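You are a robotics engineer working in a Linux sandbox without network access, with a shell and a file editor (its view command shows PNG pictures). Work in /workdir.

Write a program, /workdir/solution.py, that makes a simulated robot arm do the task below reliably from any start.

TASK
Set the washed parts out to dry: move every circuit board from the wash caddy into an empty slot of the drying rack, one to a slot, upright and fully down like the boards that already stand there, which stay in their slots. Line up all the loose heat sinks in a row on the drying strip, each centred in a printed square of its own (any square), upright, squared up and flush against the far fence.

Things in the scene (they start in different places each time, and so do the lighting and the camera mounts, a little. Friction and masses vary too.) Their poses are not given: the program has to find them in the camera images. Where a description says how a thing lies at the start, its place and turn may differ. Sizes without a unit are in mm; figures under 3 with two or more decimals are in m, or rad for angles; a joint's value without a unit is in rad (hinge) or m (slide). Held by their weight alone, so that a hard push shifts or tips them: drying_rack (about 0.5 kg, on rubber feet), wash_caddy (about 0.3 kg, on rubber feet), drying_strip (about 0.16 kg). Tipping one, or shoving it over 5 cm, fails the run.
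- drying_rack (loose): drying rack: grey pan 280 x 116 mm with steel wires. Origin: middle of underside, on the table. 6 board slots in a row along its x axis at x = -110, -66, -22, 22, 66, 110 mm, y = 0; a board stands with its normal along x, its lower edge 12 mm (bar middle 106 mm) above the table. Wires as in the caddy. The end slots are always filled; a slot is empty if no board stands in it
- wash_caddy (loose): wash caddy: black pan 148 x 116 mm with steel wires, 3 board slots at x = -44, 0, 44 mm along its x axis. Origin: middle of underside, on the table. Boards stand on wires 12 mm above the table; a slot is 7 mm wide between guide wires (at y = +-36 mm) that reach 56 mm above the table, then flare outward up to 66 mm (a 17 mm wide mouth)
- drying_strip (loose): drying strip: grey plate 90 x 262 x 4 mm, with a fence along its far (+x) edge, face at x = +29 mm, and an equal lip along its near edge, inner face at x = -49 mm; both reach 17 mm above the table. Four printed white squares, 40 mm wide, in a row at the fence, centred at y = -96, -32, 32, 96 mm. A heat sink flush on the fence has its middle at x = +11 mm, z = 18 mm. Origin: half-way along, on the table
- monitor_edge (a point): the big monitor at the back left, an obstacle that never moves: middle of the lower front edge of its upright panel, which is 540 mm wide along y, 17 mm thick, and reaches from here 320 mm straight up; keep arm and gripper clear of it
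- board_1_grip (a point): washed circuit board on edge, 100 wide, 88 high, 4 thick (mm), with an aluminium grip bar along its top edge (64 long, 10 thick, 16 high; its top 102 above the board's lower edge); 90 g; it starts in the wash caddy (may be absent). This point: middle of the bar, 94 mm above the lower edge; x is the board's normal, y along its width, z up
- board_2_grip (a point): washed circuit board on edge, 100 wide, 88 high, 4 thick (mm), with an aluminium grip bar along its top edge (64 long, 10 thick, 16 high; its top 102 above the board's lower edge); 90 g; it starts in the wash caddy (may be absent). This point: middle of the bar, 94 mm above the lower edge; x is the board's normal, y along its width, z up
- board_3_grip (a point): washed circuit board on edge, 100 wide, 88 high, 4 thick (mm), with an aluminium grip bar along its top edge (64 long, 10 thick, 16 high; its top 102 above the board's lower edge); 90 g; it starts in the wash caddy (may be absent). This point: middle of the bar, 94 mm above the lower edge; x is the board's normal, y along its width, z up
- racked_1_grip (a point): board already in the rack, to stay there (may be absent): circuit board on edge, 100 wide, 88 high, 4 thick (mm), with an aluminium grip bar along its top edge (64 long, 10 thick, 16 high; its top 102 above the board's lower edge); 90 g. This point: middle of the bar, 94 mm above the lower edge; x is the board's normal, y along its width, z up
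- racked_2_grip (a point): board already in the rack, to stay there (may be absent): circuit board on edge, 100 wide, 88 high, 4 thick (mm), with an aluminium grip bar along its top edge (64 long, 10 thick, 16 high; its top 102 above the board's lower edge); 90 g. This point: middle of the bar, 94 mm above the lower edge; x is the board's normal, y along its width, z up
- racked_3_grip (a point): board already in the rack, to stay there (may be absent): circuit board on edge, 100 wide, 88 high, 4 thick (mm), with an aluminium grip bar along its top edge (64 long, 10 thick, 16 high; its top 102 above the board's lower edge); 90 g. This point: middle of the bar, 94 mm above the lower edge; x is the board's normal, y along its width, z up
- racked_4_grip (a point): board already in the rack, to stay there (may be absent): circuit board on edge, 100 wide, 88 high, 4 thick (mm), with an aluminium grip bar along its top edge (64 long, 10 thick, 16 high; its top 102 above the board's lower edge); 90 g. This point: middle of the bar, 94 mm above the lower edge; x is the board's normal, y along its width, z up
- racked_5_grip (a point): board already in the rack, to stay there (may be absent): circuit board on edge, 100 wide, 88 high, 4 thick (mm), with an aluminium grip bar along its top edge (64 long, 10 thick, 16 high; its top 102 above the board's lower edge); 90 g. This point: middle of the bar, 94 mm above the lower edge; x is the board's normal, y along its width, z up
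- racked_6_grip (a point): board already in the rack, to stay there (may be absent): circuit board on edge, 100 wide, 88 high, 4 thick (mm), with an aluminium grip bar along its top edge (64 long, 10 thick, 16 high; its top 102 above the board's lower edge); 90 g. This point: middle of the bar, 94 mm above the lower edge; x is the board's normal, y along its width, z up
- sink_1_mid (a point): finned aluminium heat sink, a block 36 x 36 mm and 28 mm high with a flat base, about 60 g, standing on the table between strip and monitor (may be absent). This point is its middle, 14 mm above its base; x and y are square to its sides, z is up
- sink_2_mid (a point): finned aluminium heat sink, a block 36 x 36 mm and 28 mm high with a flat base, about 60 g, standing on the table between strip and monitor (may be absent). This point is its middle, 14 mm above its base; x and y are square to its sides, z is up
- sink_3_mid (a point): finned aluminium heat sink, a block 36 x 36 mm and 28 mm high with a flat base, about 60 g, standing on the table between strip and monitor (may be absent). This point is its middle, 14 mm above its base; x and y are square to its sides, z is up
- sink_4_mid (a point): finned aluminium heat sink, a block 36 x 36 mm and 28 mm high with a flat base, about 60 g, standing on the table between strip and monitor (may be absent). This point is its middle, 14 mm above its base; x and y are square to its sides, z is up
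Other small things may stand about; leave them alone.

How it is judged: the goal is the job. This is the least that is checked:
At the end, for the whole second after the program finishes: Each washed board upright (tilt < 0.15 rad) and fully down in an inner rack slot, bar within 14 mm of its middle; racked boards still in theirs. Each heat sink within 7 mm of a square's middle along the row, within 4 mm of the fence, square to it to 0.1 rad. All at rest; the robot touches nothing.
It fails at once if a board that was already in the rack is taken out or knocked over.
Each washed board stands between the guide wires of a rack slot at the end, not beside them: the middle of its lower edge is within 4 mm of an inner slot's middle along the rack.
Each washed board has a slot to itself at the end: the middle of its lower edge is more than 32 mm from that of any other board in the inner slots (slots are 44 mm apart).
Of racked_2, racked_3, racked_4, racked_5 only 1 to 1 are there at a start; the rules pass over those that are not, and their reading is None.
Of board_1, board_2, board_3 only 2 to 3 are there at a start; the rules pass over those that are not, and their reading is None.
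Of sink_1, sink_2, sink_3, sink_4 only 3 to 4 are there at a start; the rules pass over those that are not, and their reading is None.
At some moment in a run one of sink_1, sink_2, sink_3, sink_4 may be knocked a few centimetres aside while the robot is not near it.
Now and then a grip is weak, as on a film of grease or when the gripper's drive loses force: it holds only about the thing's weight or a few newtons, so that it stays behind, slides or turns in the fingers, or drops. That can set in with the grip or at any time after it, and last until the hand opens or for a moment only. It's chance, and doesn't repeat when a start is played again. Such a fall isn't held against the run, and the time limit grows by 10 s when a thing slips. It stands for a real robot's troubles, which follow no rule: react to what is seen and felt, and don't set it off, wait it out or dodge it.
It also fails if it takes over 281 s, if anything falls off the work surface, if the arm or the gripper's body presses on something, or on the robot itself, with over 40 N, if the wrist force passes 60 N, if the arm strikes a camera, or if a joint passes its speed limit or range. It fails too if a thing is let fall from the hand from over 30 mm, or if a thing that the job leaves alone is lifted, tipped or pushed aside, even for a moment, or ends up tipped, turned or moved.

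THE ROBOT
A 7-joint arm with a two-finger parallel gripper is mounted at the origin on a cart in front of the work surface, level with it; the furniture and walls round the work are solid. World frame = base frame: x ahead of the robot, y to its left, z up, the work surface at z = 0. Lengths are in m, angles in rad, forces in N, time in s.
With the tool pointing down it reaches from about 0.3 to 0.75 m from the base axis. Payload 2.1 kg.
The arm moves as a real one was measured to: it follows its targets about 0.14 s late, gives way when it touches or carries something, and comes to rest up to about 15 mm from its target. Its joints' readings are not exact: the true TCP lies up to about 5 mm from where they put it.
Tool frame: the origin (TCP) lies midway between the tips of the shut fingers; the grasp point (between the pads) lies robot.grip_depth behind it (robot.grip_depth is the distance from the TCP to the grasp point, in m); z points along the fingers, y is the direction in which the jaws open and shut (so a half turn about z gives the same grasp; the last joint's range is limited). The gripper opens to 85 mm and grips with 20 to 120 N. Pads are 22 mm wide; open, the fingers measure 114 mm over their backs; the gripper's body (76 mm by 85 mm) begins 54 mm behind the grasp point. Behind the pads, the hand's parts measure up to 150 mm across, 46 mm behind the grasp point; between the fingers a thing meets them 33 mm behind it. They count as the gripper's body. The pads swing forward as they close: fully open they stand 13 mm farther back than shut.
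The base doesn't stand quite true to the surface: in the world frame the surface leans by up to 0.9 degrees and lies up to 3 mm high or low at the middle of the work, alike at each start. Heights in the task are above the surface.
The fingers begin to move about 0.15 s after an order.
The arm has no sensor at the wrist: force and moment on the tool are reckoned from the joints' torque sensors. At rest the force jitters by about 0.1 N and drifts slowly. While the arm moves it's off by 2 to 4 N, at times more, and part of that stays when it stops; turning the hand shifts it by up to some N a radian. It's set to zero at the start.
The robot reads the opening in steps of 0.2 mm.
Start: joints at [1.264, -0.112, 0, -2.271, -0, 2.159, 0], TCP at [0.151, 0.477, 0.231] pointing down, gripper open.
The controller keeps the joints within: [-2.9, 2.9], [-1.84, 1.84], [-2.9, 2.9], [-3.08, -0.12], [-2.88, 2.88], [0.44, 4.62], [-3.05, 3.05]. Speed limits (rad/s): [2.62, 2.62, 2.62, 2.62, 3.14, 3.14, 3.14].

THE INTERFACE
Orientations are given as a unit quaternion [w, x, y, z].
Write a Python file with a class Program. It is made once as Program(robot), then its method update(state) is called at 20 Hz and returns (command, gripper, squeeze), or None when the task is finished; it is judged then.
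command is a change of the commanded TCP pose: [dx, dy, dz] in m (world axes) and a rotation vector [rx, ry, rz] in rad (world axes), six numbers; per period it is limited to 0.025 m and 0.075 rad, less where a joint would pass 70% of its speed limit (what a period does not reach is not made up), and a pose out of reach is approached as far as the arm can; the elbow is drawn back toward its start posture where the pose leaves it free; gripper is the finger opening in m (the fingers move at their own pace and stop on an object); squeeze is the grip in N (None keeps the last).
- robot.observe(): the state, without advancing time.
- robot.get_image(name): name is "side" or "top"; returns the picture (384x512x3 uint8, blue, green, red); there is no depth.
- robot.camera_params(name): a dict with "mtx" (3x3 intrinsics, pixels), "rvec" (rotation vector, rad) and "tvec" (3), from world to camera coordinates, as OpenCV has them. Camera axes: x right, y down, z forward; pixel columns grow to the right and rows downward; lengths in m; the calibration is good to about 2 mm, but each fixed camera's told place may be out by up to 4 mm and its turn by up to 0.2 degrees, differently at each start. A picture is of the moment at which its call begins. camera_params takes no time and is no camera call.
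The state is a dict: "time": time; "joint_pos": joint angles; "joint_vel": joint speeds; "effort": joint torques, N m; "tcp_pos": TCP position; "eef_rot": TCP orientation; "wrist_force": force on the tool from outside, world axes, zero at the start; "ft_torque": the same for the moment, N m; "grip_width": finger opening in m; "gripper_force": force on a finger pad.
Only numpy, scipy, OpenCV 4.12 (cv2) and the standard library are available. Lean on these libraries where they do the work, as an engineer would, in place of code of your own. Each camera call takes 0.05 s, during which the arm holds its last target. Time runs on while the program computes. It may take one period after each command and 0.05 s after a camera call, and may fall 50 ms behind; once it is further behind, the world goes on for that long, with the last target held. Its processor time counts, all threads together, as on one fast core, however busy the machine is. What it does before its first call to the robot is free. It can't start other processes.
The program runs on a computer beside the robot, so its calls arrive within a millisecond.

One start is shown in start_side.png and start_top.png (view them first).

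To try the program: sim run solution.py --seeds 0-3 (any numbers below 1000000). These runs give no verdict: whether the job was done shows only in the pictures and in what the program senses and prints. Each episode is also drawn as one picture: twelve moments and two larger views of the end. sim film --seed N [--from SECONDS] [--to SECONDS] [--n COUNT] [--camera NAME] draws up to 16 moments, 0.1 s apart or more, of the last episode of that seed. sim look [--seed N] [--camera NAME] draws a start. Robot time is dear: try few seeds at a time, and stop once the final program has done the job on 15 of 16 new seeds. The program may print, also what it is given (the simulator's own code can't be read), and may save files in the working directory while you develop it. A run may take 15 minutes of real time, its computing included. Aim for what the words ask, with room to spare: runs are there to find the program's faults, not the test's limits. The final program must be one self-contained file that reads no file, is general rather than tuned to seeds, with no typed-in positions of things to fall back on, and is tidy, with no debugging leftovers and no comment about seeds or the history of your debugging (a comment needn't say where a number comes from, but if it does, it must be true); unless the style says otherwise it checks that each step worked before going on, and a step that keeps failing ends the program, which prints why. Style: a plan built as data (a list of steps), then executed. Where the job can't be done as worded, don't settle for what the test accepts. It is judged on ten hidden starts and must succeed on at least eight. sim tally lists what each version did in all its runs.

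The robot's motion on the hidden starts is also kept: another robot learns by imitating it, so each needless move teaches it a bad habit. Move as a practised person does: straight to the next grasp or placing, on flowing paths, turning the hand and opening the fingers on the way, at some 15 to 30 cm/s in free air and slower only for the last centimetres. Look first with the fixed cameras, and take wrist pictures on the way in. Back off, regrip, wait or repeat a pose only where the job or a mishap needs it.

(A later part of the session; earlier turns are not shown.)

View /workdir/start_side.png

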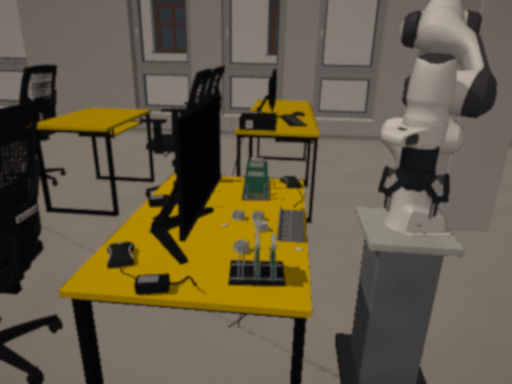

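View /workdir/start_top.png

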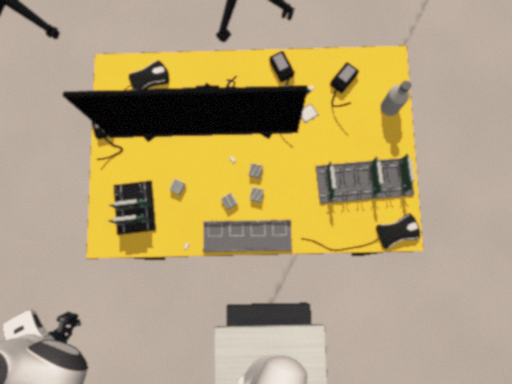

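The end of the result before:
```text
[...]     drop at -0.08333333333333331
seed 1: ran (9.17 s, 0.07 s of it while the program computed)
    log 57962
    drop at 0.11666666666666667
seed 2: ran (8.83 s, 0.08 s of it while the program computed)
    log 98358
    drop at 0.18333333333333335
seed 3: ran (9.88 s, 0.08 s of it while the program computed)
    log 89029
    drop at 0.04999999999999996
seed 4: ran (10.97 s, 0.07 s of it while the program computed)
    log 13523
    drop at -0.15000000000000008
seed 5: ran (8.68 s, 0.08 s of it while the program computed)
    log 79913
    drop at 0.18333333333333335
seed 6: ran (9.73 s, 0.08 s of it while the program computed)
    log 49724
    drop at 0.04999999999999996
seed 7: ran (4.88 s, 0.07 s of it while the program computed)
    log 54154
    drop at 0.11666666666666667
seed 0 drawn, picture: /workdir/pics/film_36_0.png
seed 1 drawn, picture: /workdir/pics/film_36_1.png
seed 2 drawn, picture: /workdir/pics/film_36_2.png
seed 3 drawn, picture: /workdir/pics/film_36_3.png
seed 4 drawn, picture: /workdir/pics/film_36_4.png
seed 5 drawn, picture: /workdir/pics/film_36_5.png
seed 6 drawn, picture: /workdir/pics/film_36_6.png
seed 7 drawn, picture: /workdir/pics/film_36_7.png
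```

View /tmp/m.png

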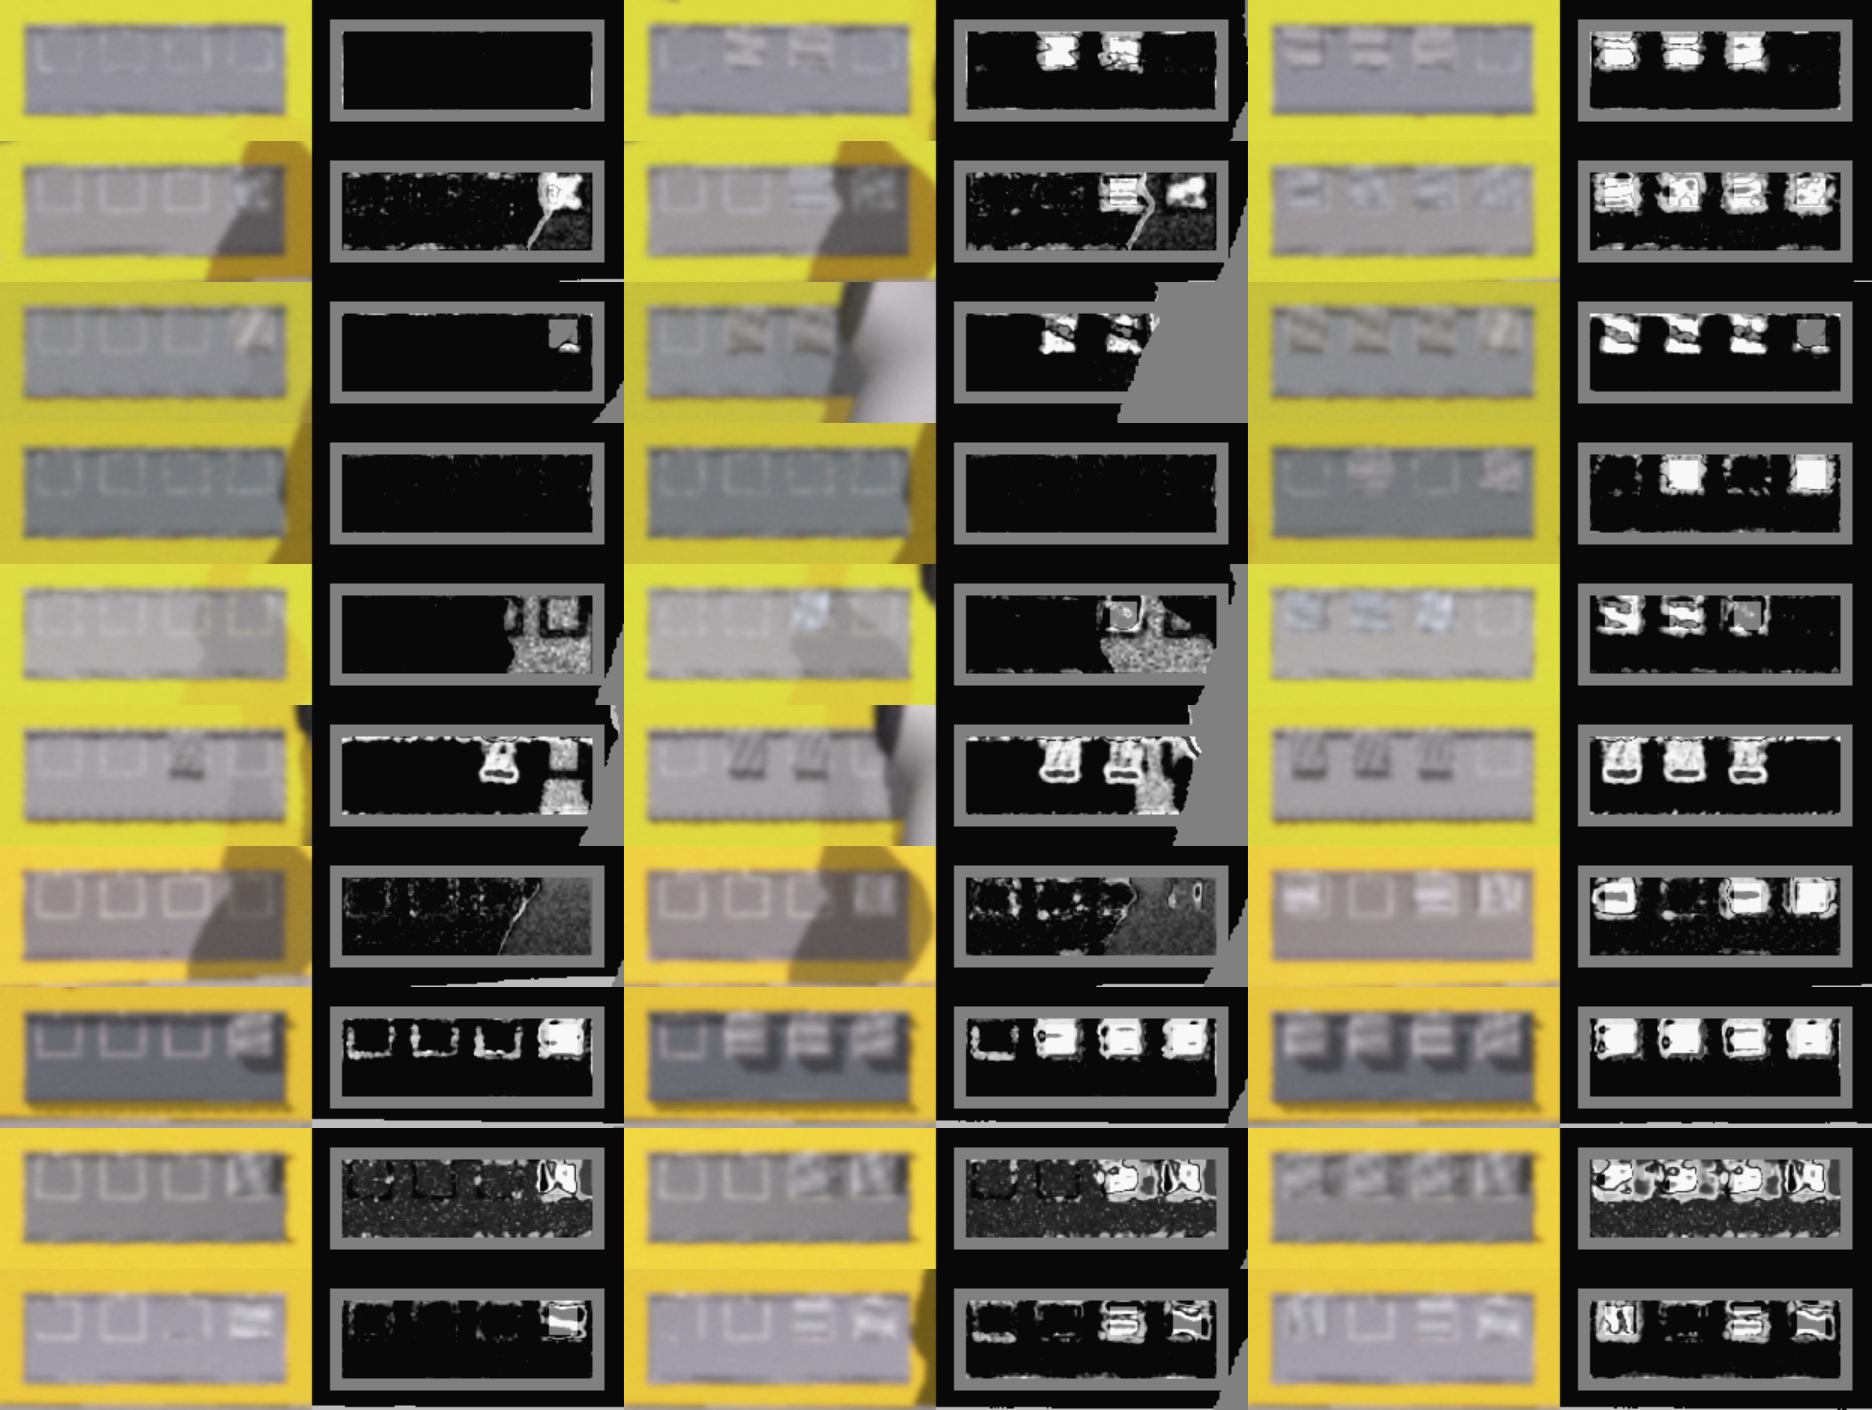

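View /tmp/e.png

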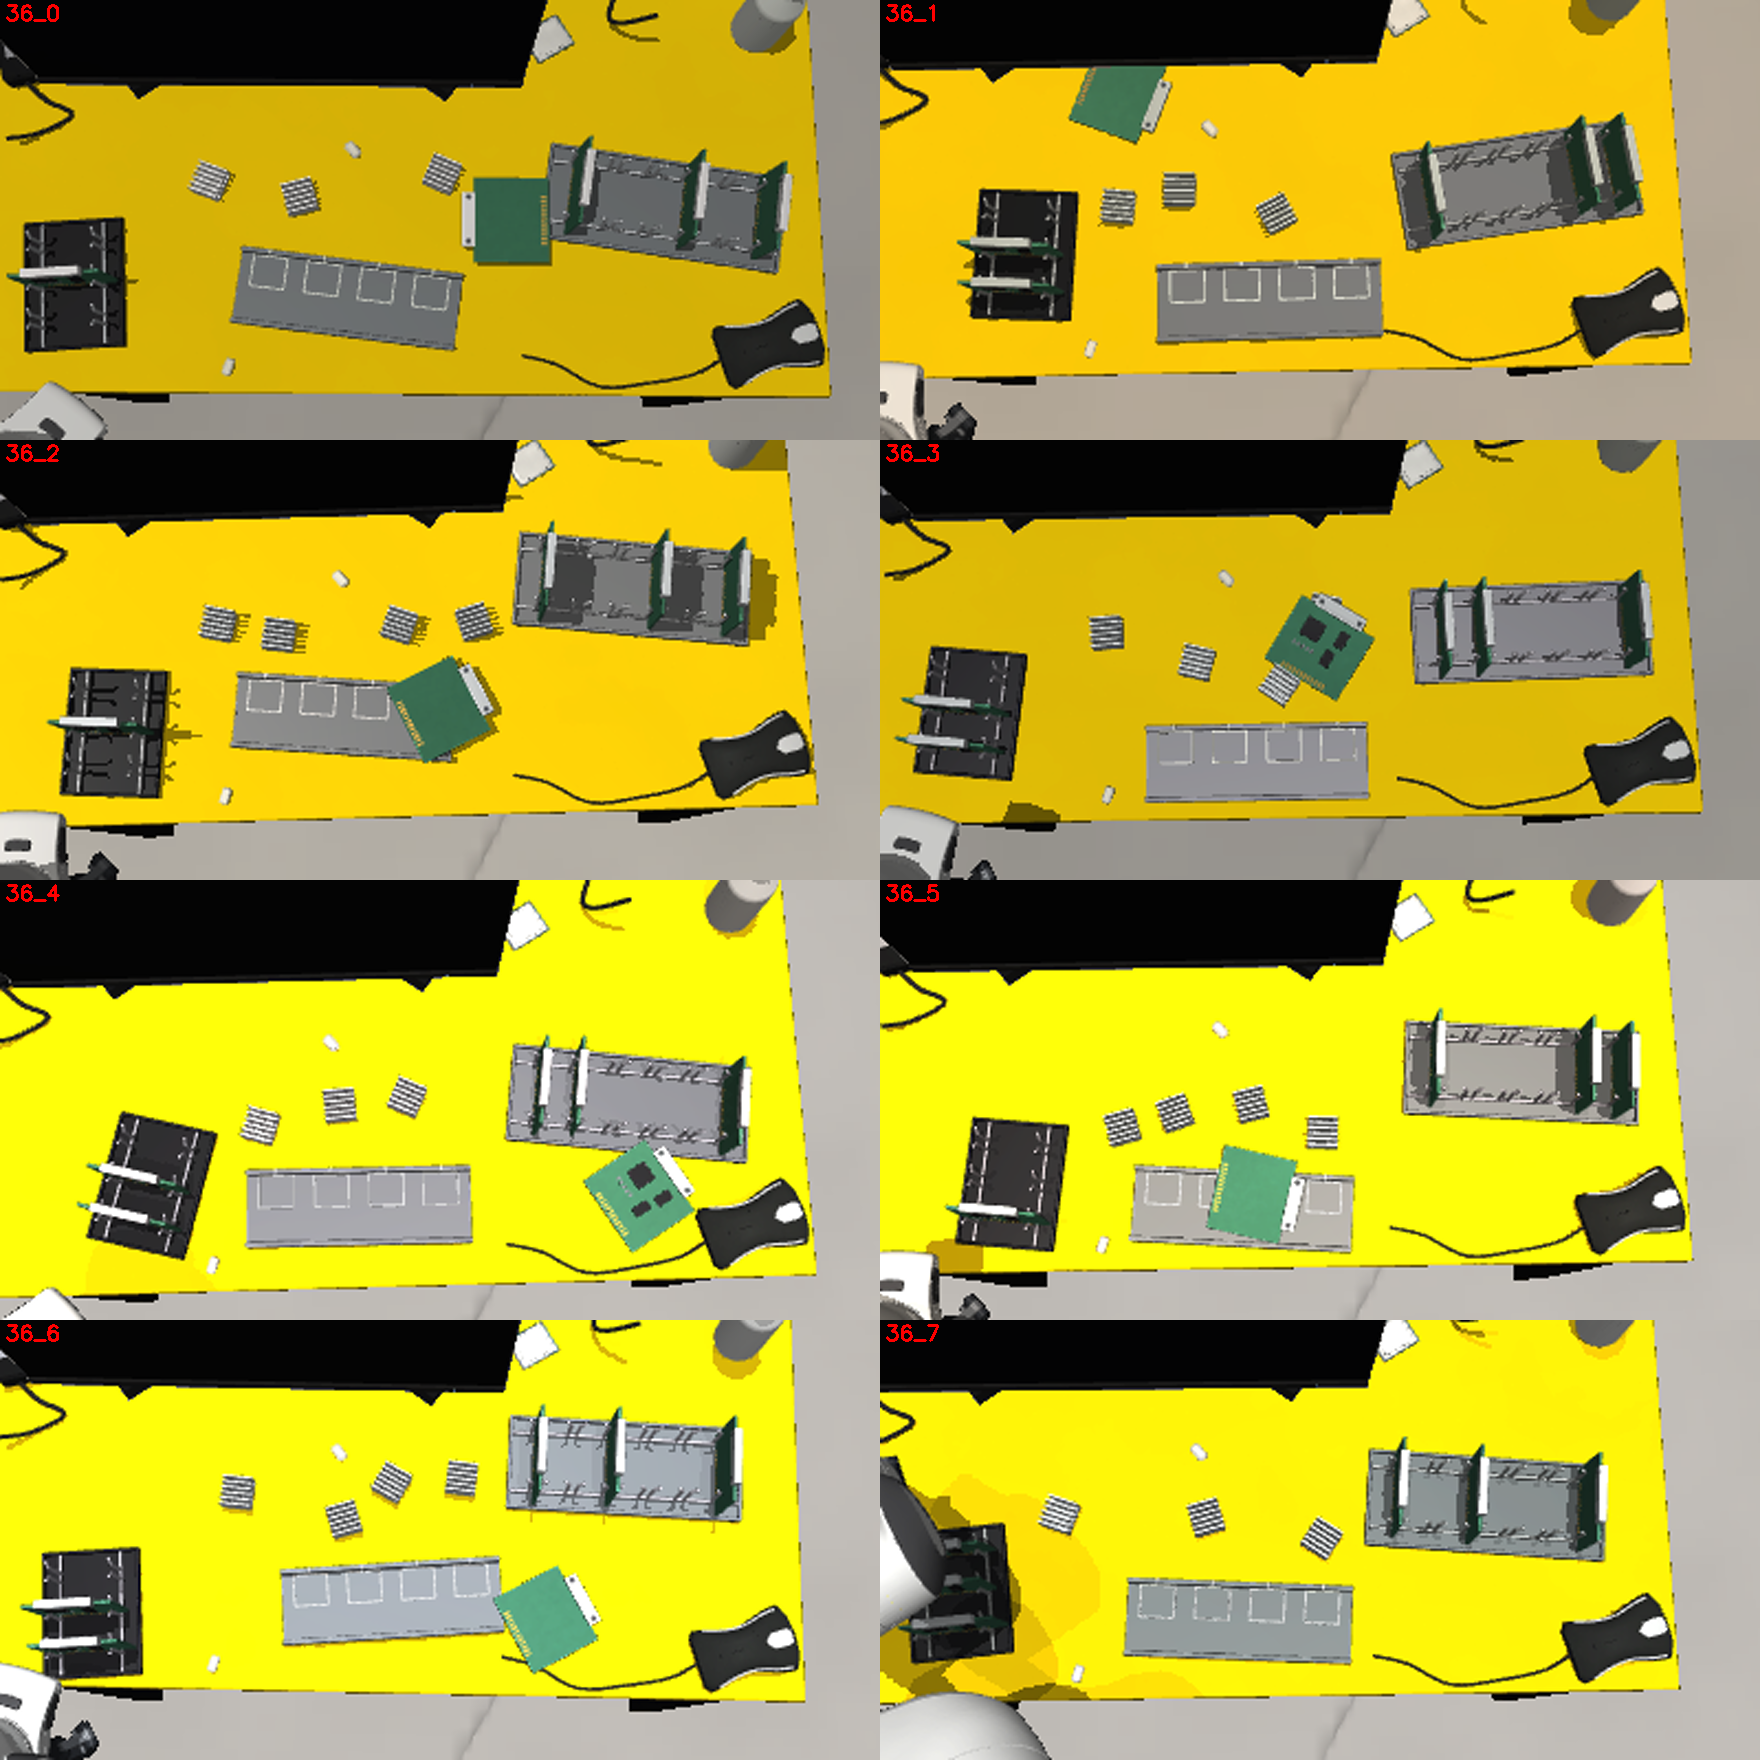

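```bash
cd /workdir; cp solution.py v2.py; python3 - <<'E'
s=open('solution.py').read()
def rep(a,b):
    global s
    assert s.count(a)==1,(s.count(a),a)
    s=s.replace(a,b)
def between(a,b,new):
    global s
    i=s.index(a);j=s.index(b,i) if b else len(s)
    s=s[:i]+new+s[j:]
rep("MAX_TRIES = 4                    # mishaps in a row after which the program gives up","MAX_TRIES = 4                    # failures in a row of one kind of step\nMAX_STEPS = 48")
rep("SQUEEZE = 50.0\n","SQUEEZE = 50.0\nSLOT_TRIM = -0.002               # along the rack; evens out the sideways force felt on insertion\n")
rep('''    """A step did not work; the message says why."""
''','''    """A step did not work; the message says why."""


class Retry(Mishap):
    """A mishap after which it is still known where everything is."""
''')
rep('(x, y, z, yaw), as blocks with the heights of their bottoms."""','(x, y, z, yaw, pitch), as blocks with the heights of their bottoms."""')
between("    x, y, z, yaw = np.atleast_2d","    return blocks",'''    x, y, z, yaw, pitch = np.atleast_2d(poses).T[:, :, None]
    ahead = parts[:, 0] + parts[:, 5] * np.sin(pitch)
    blocks = np.tile(parts, (len(x), 1, 1))
    blocks[..., 0] = x + np.cos(yaw) * ahead - np.sin(yaw) * parts[:, 1]
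    blocks[..., 1] = y + np.sin(yaw) * ahead + np.cos(yaw) * parts[:, 1]
    blocks[..., 2] += yaw
    blocks[..., 5] += z - parts[:, 3] * abs(np.sin(pitch))
''')
between("def clearance(","# ----",'''def clearance(poses, opening, obstacles):
    """For each TCP pose, the least sideways gap between the hand's parts and obstacles that reach up to them."""
    hand, obstacles = hand_blocks(poses, opening)[:, :, None], np.array(obstacles)
    return np.where(hand[..., 5] < obstacles[:, 5] + 0.002, gap(hand, obstacles), 1.0).min((1, 2))


''')
between("        sink = tint(self.metal) *","        beside = ",'''        sink = tint(self.metal) * (0.7 * band(*self.metal_range, 5) + 0.3 * band(0.4 * self.metal_range[0], 255, 5))
        texture = np.sqrt(np.maximum(cv2.blur(grey ** 2, (7, 7)) - cv2.blur(grey, (7, 7)) ** 2, 0))
        odds = np.log((sink + 4e-4 * (grey > level)  + 1e-4) / (plate + 1e-4))
        odds = np.clip(odds - np.clip(2.6 - texture, 0, 1.5), -2, 2)        # fins are never quite smooth, shadows are
''')
rep("level)  + 1e-4","level) + 1e-4")
rep("scores.max() > 0.05:","scores.max() > 0.1:")
between("    def update(self, picture):\n        self._fit","    def slot(",'''    def update(self, picture):
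        self._fit_fixtures(picture, rounds=4)
        self._find_boards(picture)
        vacated, strays = self.reader.read(picture, self.strip, self.lined)
        self.lined -= set(vacated)
        self.loose = [pose for pose in self.loose if not picture.shows(place(SINK, pose))]
        self.update_table_sinks(picture)
        strays = [pose for pose in strays if all(distance(pose, other) > 0.03 for other in self.loose)]
        self.loose += strays[:self.missing_sinks()]

    def update_table_sinks(self, picture):
        seen = self._find_table_sinks(picture)
        unseen = [pose for pose in self.loose if (self.support(pose) or not picture.shows(place(SINK, pose)))
                  and all(distance(pose, other) > 0.02 for other in seen)]
        # A sink that turns up in a new place is the nearest of those that are out of view.
        new = [pose for pose in seen if all(distance(pose, other) > 0.02 for other in self.loose)]
        unseen.sort(key=lambda pose: -min((distance(pose, other) for other in new), default=0))
        self.loose = (seen + unseen)[:self.sink_count - len(self.lined)]

    def forget_moved_sinks(self, top, side):
        """Drop the sinks that the arm hides from above and in whose place the side camera sees bare table."""
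        def bare(pose):
            blue, green, _ = sample(side.image, side.camera.project(place(cuboid((0.016, 0.016), 0.008, 0.016), pose))).T
            return (blue < 0.3 * green - 10).mean() > 0.5
        self.loose = [pose for pose in self.loose if top.shows(place(SINK, pose)) or not bare(pose)]

    def missing_sinks(self):
        return self.sink_count - len(self.lined) - len(self.loose)

    def missing_boards(self):
        return self.board_count - len(self.washed) - len(self.racked)

''')
rep("return compose(self.rack, RACK_SLOTS[index])","return compose(self.rack, RACK_SLOTS[index] + SLOT_TRIM)")
rep("(abs(across) > 0.010 or","(abs(across) > 0.009 or")
between("def choose_sink_grasp",None,'''def choose_sink_grasp(scene, sink):
    """The TCP pose and finger opening with room to spare and the least turn to the strip.

    In a tight spot the hand may also lean, open less, and take the sink higher up or off centre.
    """
    others = [other for other in scene.surroundings(sink) if gap(np.array(other), np.r_[sink, 0, 0]) < 0.15]
    others = others or [scene.monitor]
    turns = wrap(sink[2] - scene.strip[2], np.pi / 2) + np.pi / 2 * np.arange(-1, 2)
    turn, lean, lift, aside = np.array(list(itertools.product(turns, (0, -0.3, 0.3), (0, 0.008), (0, -0.009, 0.009)))).T
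    yaw = scene.strip[2] + turn
    poses = np.c_[sink[0] + aside * np.cos(yaw), sink[1] + aside * np.sin(yaw),
                  scene.support(sink) + SINK_GRIP_Z + lift, yaw, lean]
    awkwardness = 0.0015 * abs(turn) + 0.012 * abs(lean) + 0.4 * lift + 0.3 * abs(aside)
    options = []
    for opening in (SINK_OPENING, 0.052, 0.045):
        room = np.minimum(clearance(poses, opening, others), min(0.009, (opening - SINK_WIDTH) / 2 + 0.002))
        cost = awkwardness - room - 0.1 * opening
        options.append((cost.min(), opening, room[cost.argmin()], poses[cost.argmin()]))
        if cost.argmin() in np.flatnonzero(room >= 0.009):
            break
    _, opening, room, pose = min(options)
    print("  grasp", pose, opening, room)
    if room < 0:
        raise Mishap("there is no room for the fingers round a sink")
    return pose, opening


# What is in the hand: its thickness, the TCP pose at the grasp, how far the hand can have risen for the
# part to drop back unmoved, and a function that enters it in the scene again in that case.
Grip = namedtuple("Grip", "thickness pose leeway restore")


class Program:
    def __init__(self, robot):
        self.robot = robot
        self.cameras = {name: Camera(robot.camera_params(name)) for name in ("top", "side")}
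        self.arm = Arm(robot.observe())
        self.opening = 0.085
        self.scene = None
        self.grip = None
        self.felt_weak = False       # the pads lost force at some time during this grip
        self.sink_offset = None      # of the held sink's base from the TCP: along the pads, and down
        self.failures = Counter()
        self.script = self.run()

    def update(self, state):
        self.arm.sense(state)
        try:
            next(self.script)
        except StopIteration:
            return None
        except Mishap as mishap:
            print(f"Stopped: {mishap}.")
            return None
        self.arm.sense(self.robot.observe())
        return self.arm.command(), self.opening, SQUEEZE

    def run(self):
        self.survey()
        plan = make_plan(self.scene)
        for _ in range(MAX_STEPS):
            step = plan.pop(0)
            print(f"{self.arm.state['time']:.1f} {step}")
            try:
                yield from getattr(self, step.action)(step.target)
            except Mishap as mishap:
                plan = yield from self.recover(step, plan, mishap)
                continue
            self.failures[step.action] = 0
            if not self.grip and not plan_fits(plan, self.scene):
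                plan = make_plan(self.scene, sink_next=step.action == "rack_board")
                print("  new plan", len(plan))
            if not plan:
                print("All boards are racked and all heat sinks lined up.")
                return
        raise Mishap("parts keep ending up out of place")

    def recover(self, step, plan, mishap):
        """Stop after a failed step, and return the plan to go on with."""
        print(f"{step.action} failed: {mishap}.")
        self.failures[step.action] += 1
        self.arm.brake()
        if self.opening == 0.0 and not self.grip:
            self.opening = max(BOARD_OPENING, self.arm.state["grip_width"] + 0.012)
        yield from self.wait(0.25)
        if self.failures[step.action] >= MAX_TRIES:
            raise Mishap(f"{step.action} keeps failing: {mishap}")
        if self.grip:
            return [step] + plan
        if isinstance(mishap, Retry) and self.failures[step.action] == 1:
            return make_plan(self.scene, first="sink" if "sink" in step.action else "board")
        return [Step("inspect", None)]

    # ------------------------------------------------------------ sensing
    def picture(self, name):
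        joints = self.robot.observe()["joint_pos"]
        return Picture(self.cameras[name], self.robot.get_image(name), joints)

    def picture_on_the_way(self, name):
        self.arm.long_period = True
        yield
        return self.picture(name)

    def survey(self):
        """Measure the scene from above, and line the side camera up with the top one at the rack."""
        self.scene = Scene(self.picture("top"))
        side, pan = self.picture("side"), place(RACK, self.scene.rack)
        fit = fit_outline(side.camera, side.yellow, lambda p: pan + [p[0], 0, p[1]], [0, 0], 0.25, rounds=10)
        if fit.support > 0.25:
            side.camera.translation = side.camera.translation + side.camera.rotation @ [fit.params[0], 0, fit.params[1]]

    def calibrate(self):
        """Line the arm's readings up with the top camera, here and now; returns the picture."""
        top = yield from self.picture_on_the_way("top")
        offset = cap_offset(top, self.arm.wanted_offset)
        if offset is not None:
            self.arm.wanted_offset = offset
        return top

    def look(self):
        self.scene.update((yield from self.picture_on_the_way("top")))

    def check_grip(self):
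        if not self.grip:
            return
        grip, pose = self.grip, self.arm.pose
        self.felt_weak |= self.arm.state["gripper_force"] < SQUEEZE / 2
        if self.arm.state["grip_width"] < grip.thickness - 0.004:
            self.grip = None
            if distance(pose, grip.pose) < 0.008 and pose[2] < grip.pose[2] + grip.leeway:
                grip.restore()
                raise Retry("the part slipped and stayed behind")
            raise Mishap("the part slipped and fell")

    def check_sink_stayed(self, top, sink):
        """Make sure, on the way to a sink, that it has not been knocked aside."""
        self.scene.update_table_sinks(top)
        yield from self.travel(self.arm.clock + 0.1)
        self.scene.forget_moved_sinks(top, (yield from self.picture_on_the_way("side")))
        if all(distance(sink, other) > 0.008 for other in self.scene.loose):
            raise (Mishap if self.scene.missing_sinks() else Retry)("the sink has been moved")

    # ------------------------------------------------------------ moves
    def wait(self, duration):
        end = self.arm.clock + duration
        while self.arm.clock < end - 1e-6:
            yield

    def travel(self, until):
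        """Let the arm move through free air until a clock time."""
        while self.arm.clock < until:
            self.check_grip()
            if np.linalg.norm(self.arm.push()) > 20:
                self.arm.halt()
                raise Mishap("the hand met something on its way")
            yield

    def descend(self, limit, early=0.0, height=-np.inf):
        """Let the arm go on down to its goal, or to a height; True if it stopped on something below it."""
        while self.arm.remaining > early and self.arm.pose[2] > height:
            self.check_grip()
            if self.arm.push()[2] > limit:
                self.arm.halt()
                return True
            yield
        return False

    def approach(self, grasp, last_stretch, opening, sink=None):
        """Fly the empty hand to a grasp, setting the fingers on the way."""
        descent = [(grasp[2] + last_stretch, CLIMB), (grasp[2], 0.08)]
        leaving, above = route(self.arm, self.scene, grasp[[0, 1, 3]], descent, opening, pitch=grasp[4])
        yield from self.travel(min(leaving + 0.25, above - 0.5))
        self.opening = opening
        yield from self.travel(above - 0.95)
        top = yield from self.calibrate()
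        if sink is not None:
            yield from self.check_sink_stayed(top, sink)
        yield from self.travel(above - 0.2)
        if (yield from self.descend(8.0, early=0.15)):
            raise Mishap("a finger landed on something")
        self.opening = 0.0

    def take_hold(self, thickness, leeway, restore):
        end = self.arm.clock + 0.8
        while self.arm.state["gripper_force"] < 10 and self.arm.clock < end:
            yield
        yield
        if abs(self.arm.state["grip_width"] - thickness) > 0.004:
            raise Mishap(f"the fingers closed to {1000 * self.arm.state['grip_width']:.0f} mm")
        self.grip, self.felt_weak = Grip(thickness, self.arm.pose, leeway, restore), False

    def release(self, opening):
        """Open the fingers, and look round while they move."""
        self.opening, self.grip = opening, None
        end = self.arm.clock + 1.0
        yield from self.look()
        while self.arm.state["grip_width"] < opening - 0.006 and self.arm.clock < end:
            yield

    def straighten_board(self):
        """Make up for a turn or shift of the board in the fingers."""
        self.arm.long_period = True
        yield
        pose = self.arm.pose
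        slip = board_in_hand(self.picture("side"), pose, self.scene.board_shapes())
        print("  in hand", slip)
        if slip is not None and (abs(slip[0]) > 0.010 or abs(slip[2]) > 0.1):
            pitch = -slip[2]
            ahead = -slip[0] * np.cos(pitch) - (GRASP_DEPTH - slip[1]) * np.sin(pitch)
            change = np.r_[rot_z(self.arm.goal[3])[:2, 0] * ahead, 0, 0, pitch - self.arm.goal[4]]
            self.arm.strokes.append(Stroke(change, self.arm.clock, 0.45, 0.3))

    # ------------------------------------------------------------ steps
    def pick_board(self, planned):
        scene = self.scene
        boards, index = min(((boards, index) for boards in (scene.washed, scene.racked) for index in boards),
                            key=lambda found: distance(found[0][found[1]], planned))
        bar = boards[index]
        if boards is scene.washed:
            # The fingers set a leaning board upright, so they aim nearer the slot's middle than its bar is.
            lean = relative(bar, compose(scene.caddy, CADDY_SLOTS[index]))[0]
            x, y, yaw = compose(bar, -0.5 * lean, 0, np.pi / 2)
        else:
            x, y, yaw = compose(bar, 0, 0, -np.pi / 2)
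        yield from self.approach(np.array([x, y, BOARD_GRIP_Z, yaw, 0]), 0.035, BOARD_OPENING)
        yield from self.look()
        yield from self.take_hold(BAR_THICKNESS, 0.075, lambda: boards.update({index: bar}))
        boards.pop(index, None)

    def rack_board(self, index):
        slot, seated = self.scene.slot(index), self.grip.pose[2]
        if self.failures["rack_board"] and distance(self.arm.pose, slot) < 0.02:
            slot = compose(slot, 0.003 * (-1) ** self.failures["rack_board"])
            self.arm.strokes.append(vertical(0.015, self.arm.clock, 0.1))
        mouth = seated + WIRE_TOP - 0.012
        load = [block((0, 0, 0), (0.104, 0.012), -seated - 0.008)]    # with room for sliding in the fingers
        descent = [(mouth + 0.022, 0.15), (seated + 0.008, 0.075), (seated - 0.008, 0.025)]
        _, above = route(self.arm, self.scene, compose(slot, 0, 0, -np.pi / 2), descent, BAR_THICKNESS, load)
        yield from self.travel(above - 1.1)
        yield from self.calibrate()
        yield from self.travel(above - 0.75)
        if self.felt_weak:
            yield from self.straighten_board()
        yield from self.travel(above)
        if (yield from self.descend(12.0, height=seated + 0.028)):
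            raise Mishap("the board did not go into its slot")
        touched = (yield from self.descend(7.0, height=seated + 0.008)) or (yield from self.descend(4.0))
        print("  board down", touched, (self.arm.pose[2] - seated) * 1000, relative(self.arm.pose[[0, 1, 3]], slot) * 1000, self.arm.offset * 1000, self.felt_weak)
        self.scene.racked[index] = slot
        yield from self.release(BOARD_OPENING)

    def pick_sink(self, planned):
        scene = self.scene
        sink = min(scene.loose, key=lambda pose: distance(pose, planned))
        grasp, opening = choose_sink_grasp(scene, sink)
        yield from self.approach(grasp, 0.028, opening, sink)
        yield from self.take_hold(SINK_WIDTH, 0.04, lambda: scene.loose.append(sink))
        pose = self.grip.pose
        self.sink_offset = relative(sink, pose[[0, 1, 3]])[0], pose[2] - scene.support(sink)
        scene.loose = [other for other in scene.loose if distance(other, sink) > 0.02]

    def line_up_sink(self, index):
        """Bring the sink down just short of the fence, slide it home in the air, and lower it by touch."""
        arm, square = self.arm, self.scene.square(index)
        ahead, below = self.sink_offset
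        load = [block((ahead, 0, 0), (SINK_WIDTH, SINK_WIDTH), -below)]
        _, above = route(arm, self.scene, compose(square, -0.011 - ahead), [(below + PLATE_TOP + 0.004, 0.15)],
                         SINK_WIDTH, load, self.grip.pose[4])
        yield from self.travel(above - 0.6)
        yield from self.calibrate()
        yield from self.travel(above - 0.1)
        if (yield from self.descend(6.0, early=0.4)):
            print("  early touch", arm.pose[2] - below - PLATE_TOP)
            if arm.pose[2] > below + PLATE_TOP + 0.022:
                raise Mishap("something stands in the square")
            arm.strokes.append(vertical(0.004, arm.clock, 0.03, 0.15))
        slide = compose(square, 0.003 - ahead)[:2] - arm.goal[:2]
        arm.strokes.append(Stroke(np.r_[slide, 0, 0, 0], arm.clock, 0.35, 0.3))
        arm.strokes.append(vertical(-0.011, arm.clock + 0.35, 0.02, 0.2))
        yield from self.travel(arm.clock + 0.45)
        touched = yield from self.descend(3.5)
        print("  sink down", touched, (self.arm.pose[2] - below - PLATE_TOP) * 1000, relative(self.arm.pose[[0, 1, 3]], square) * 1000 + [ahead*1000,0,0], self.arm.offset * 1000, self.felt_weak)
        self.scene.lined.add(index)
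        yield from self.release(0.048)

    def inspect(self, _):
        """Move out of the top camera's way and look at everything."""
        _, there = route(self.arm, self.scene, np.r_[LOOKOUT[:2], self.arm.goal[3]], [(LOOKOUT[2], CLIMB)], self.opening)
        yield from self.travel(there - 0.15)
        yield from self.look()
        if self.scene.missing_boards() > 0:
            raise Mishap("a board stands in no slot, and one that has fallen over cannot be picked up")
        if self.scene.missing_sinks():
            raise Mishap("a heat sink cannot be found")
''')
rep("from collections import deque, namedtuple","from collections import Counter, deque, namedtuple")
rep("def make_plan(scene, sink_next):","def make_plan(scene, first=None):")
rep("    turns = (sinks, boards) if sink_next or len(sinks) > len(boards) else (boards, sinks)\n","    first = first or (\"sink\" if len(sinks) > len(boards) else \"board\")\n    turns = (sinks, boards) if first == \"sink\" else (boards, sinks)\n")
rep('sink_next=step.action == "rack_board")','first="sink" if step.action == "rack_board" else None)')
rep("make_plan(scene, False) if","make_plan(scene) if")
rep("    grasp_point = np.array([0, 0, 0.018])","    grasp_point = np.array([0, 0, GRASP_DEPTH])")
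rep("BOARD_GRIP_Z = 0.089 ","GRASP_DEPTH = 0.018               # middle of the pads, behind the TCP\nBOARD_GRIP_Z = 0.089 ")
rep("GRASP_DEPTH = 0.018               #","GRASP_DEPTH = 0.018              #")
open('solution.py','w').write(s)
E
python3 ev.py 70639 78498 25412 81998; sh go.sh 12-19 > out.txt; grep -v "square \|Step(\|side Fit\|grasp \[\|printed\|drawn" out.txt;python3 ends.py $(grep -o "pics/film.*png" out.txt)
```

View /tmp/e.png

```text
70639 [169.1084  168.31348 171.71875] [144.65918 141.52344 141.83594] [124.64023438 161.25627899]
78498 [162.30469 158.9375  163.     ] [134.86816 133.95312 137.47656] [123.21796875 142.77558746]
25412 [143.21875 140.5625  149.3125 ] [166.64062 166.39453 173.01465] [144.82148438 180.05032349]
81998 [115.109375 107.07617  106.71094 ] [136.79736 134.56836 137.23633] [122.67773438 147.86994934]
seed 12: ran (51.95 s, 0.1 s of it while the program computed)
  peaks (forces smoothed over 0.04 s; joint_speed as a share of its limit): {'wrist_N': 10.65, 'joint_speed': 0.42}
    log 64483
      sink down True -1.2055847057413047 [ 1.969 -0.092  3.108] [2.08  0.207] False
      board down True 0.6470805061360024 [   -0.555    -1.064 -1571.848] [-0.442 -1.416] False
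      sink down True -0.5133262999642181 [ 3.338  0.586 -4.819] [2.766 0.864] False
      new plan 9
      board down True 0.5185948208439733 [   -0.292    -0.922 -1573.436] [-0.496 -0.984] False
      sink down True -1.118188166813229 [ 2.21  -0.495 -0.354] [ 2.199 -0.063] False
      board down True 0.29868776792146834 [   -0.526    -0.678 -1574.088] [ 0.416 -1.297] False
      sink down True -1.0296840640978724 [ 2.061 -0.962 -0.168] [ 2.822 -0.579] False
    All boards are racked and all heat sinks lined up.
seed 13: ran (38.04 s, 0.09 s of it while the program computed)
  peaks (forces smoothed over 0.04 s; joint_speed as a share of its limit): {'wrist_N': 8.31, 'joint_speed': 0.33}
    log 99348
      sink down True -1.278537600402009 [2.265 0.436 0.355] [ 3.74  -1.942] False
      board down True 0.2538551905013481 [    0.028    -1.051 -1572.469] [ 2.016 -2.468] False
      sink down True -0.9688608754900608 [ 3.069 -0.139 -0.334] [ 3.466 -1.811] False
      board down True 0.15186817242571204 [   -0.049    -1.081 -1573.871] [ 2.339 -2.446] False
      sink down True -0.8374909610120926 [ 3.125 -0.186  4.4  ] [ 4.099 -1.353] False
    All boards are racked and all heat sinks lined up.
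seed 14: ran (60.71 s, 0.16 s of it while the program computed)
  peaks (forces smoothed over 0.04 s; joint_speed as a share of its limit): {'wrist_N': 14.2, 'joint_speed': 0.38}
    log 79093
      board down True 0.27061268900024915 [    0.336    -0.422 -1572.333] [-0.006  2.521] False
      sink down True -0.6733513428651312 [ 3.18   0.272 -4.484] [-0.67  2.6 ] False
      in hand [ 0.005  0.011 -0.02 ]
      board down True 4.2336894496591 [    0.102    -0.988 -1573.013] [-0.27   2.655] True
      sink down True -0.6722691012165938 [ 2.588  1.435 -3.668] [-0.721  2.858] False
        stray 0.9625816 [ 0.008 -0.032] 0.0
      board down True -0.20441178633422152 [    0.09     -1.014 -1574.402] [0.627 2.646] False
      sink down False -6.451521502588782 [ 2.641 -0.197 -1.546] [-0.726  3.962] True
        stray 1.2442144 [ 0.007 -0.032] 0.0
      new plan 3
      sink down True -0.5868568523526608 [ 2.271 -0.322  2.655] [-0.849  2.634] False
        stray 1.1508561 [-0.024  0.059] 0.0
      new plan 3
      sink down True -0.6322143853995411 [ 1.823 -0.044 -0.453] [-0.687  3.187] False
    All boards are racked and all heat sinks lined up.
seed 15: ran (24.95 s, 0.1 s of it while the program computed)
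  peaks (forces smoothed over 0.04 s; joint_speed as a share of its limit): {'wrist_N': 19.2, 'joint_speed': 0.34}
    log 35921
      sink down True -1.453278550836771 [ 1.956 -0.34   6.395] [3.576 0.802] False
        stray 0.2477441 [-0.039  0.086] -0.2617993877991494
      board down True 0.46584031277396853 [    0.118    -0.567 -1572.377] [-0.707  2.584] False
        stray 1.6351519 [ 0.007 -0.073] -0.1308996938995747
      new plan 11
    pick_sink failed: a finger landed on something.
    inspect failed: a heat sink cannot be found.
    inspect failed: a heat sink cannot be found.
    inspect failed: a heat sink cannot be found.
    inspect failed: a heat sink cannot be found.
    Stopped: inspect keeps failing: a heat sink cannot be found.
seed 16: ran (45.73 s, 0.07 s of it while the program computed)
  peaks (forces smoothed over 0.04 s; joint_speed as a share of its limit): {'wrist_N': 10.47, 'joint_speed': 0.36}
    log 64296
      board down True 0.44287043009837157 [    0.132    -0.784 -1572.547] [-0.233 -4.237] False
      sink down True -0.7343401673024531 [ 3.248 -0.88   0.839] [ 0.616 -4.386] False
      board down True 0.3673369214135802 [    0.36     -0.903 -1572.458] [-0.215 -4.353] False
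      sink down True -0.6477189532243139 [ 3.066  0.343 -1.043] [ 1.16  -3.363] False
      board down True 0.06358658592786615 [    0.704    -0.675 -1575.064] [ 0.955 -3.491] False
      sink down True -0.8647253171840986 [ 2.153 -0.561 -1.495] [ 0.511 -3.198] False
    All boards are racked and all heat sinks lined up.
seed 17: ran (61.74 s, 0.09 s of it while the program computed)
  peaks (forces smoothed over 0.04 s; joint_speed as a share of its limit): {'wrist_N': 11.37, 'joint_speed': 0.38}
    log 93536
      sink down True -1.2370045388949251 [ 1.98  -0.419  4.96 ] [-1.568 -1.613] False
      board down True 1.1142232916346584 [    0.084    -0.688 -1572.314] [-2.65  -0.976] False
      sink down False -6.449258568119464 [ 2.462 -0.368 -1.387] [-0.896 -0.944] True
    rack_board failed: the part slipped and stayed behind.
      board down True 0.5495184012271059 [    0.175    -0.523 -1572.325] [-2.31  -0.927] False
      sink down True -0.7826392104082619 [ 2.15  -0.154 -0.309] [-0.35  -0.103] False
        stray 0.6594777 [-0.027  0.04 ] 0.0
      board down True 0.7743462773515397 [    0.203    -0.505 -1572.777] [-2.087 -1.168] False
        stray 0.69183844 [-0.027  0.042] 0.0
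      new plan 5
      sink down True -0.4591158919204849 [ 2.225 -0.082 -0.761] [0.672 0.089] False
      sink down True -1.0985210613856136 [ 1.622  0.536 -1.457] [-0.557  0.233] False
    All boards are racked and all heat sinks lined up.
seed 18: ran (53.29 s, 0.09 s of it while the program computed)
  peaks (forces smoothed over 0.04 s; joint_speed as a share of its limit): {'wrist_N': 10.15, 'joint_speed': 0.46}
    log 45631
      sink down True -1.4085509933468439 [ 3.251 -0.101  2.19 ] [3.694 1.847] False
      board down True 1.2570850672903173 [   -0.163    -0.549 -1572.256] [0.422 3.546] False
      new plan 11
      sink down True -0.6069939814456436 [ 3.267 -0.12   2.141] [3.712 2.171] False
      board down True 0.740479312143133 [    0.33     -0.634 -1572.055] [0.632 2.487] False
      sink down True -0.6282102286473933 [ 3.014 -0.691  1.516] [3.419 2.62 ] False
      board down True 0.4861577614337087 [    0.376    -0.726 -1572.548] [0.49 2.62] False
        stray 0.15725772 [-0.013 -0.121] 0.0
      sink down True -1.045152731805523 [ 2.346 -0.475  3.411] [3.654 1.199] False
    All boards are racked and all heat sinks lined up.
seed 19: ran (42.84 s, 0.09 s of it while the program computed)
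  peaks (forces smoothed over 0.04 s; joint_speed as a share of its limit): {'wrist_N': 9.96, 'joint_speed': 0.39}
    log 04244
      sink down True -1.5192417096455553 [ 3.142 -0.101  2.032] [5.837 2.886] False
      board down True 1.094959217276148 [    0.23     -0.334 -1572.062] [0.891 5.961] False
      new plan 9
      sink down True -0.8326592201697257 [2.019 0.125 1.531] [6.28 3.49] False
      board down True 0.5023953983029628 [    0.269    -0.6   -1572.066] [0.116 5.525] False
      sink down True -0.9368105333079739 [ 1.63  -0.544 -1.137] [6.059 4.079] False
      sink down True -0.93813601800272 [ 2.036 -0.195 -0.775] [5.501 2.994] False
    All boards are racked and all heat sinks lined up.
8 run
```

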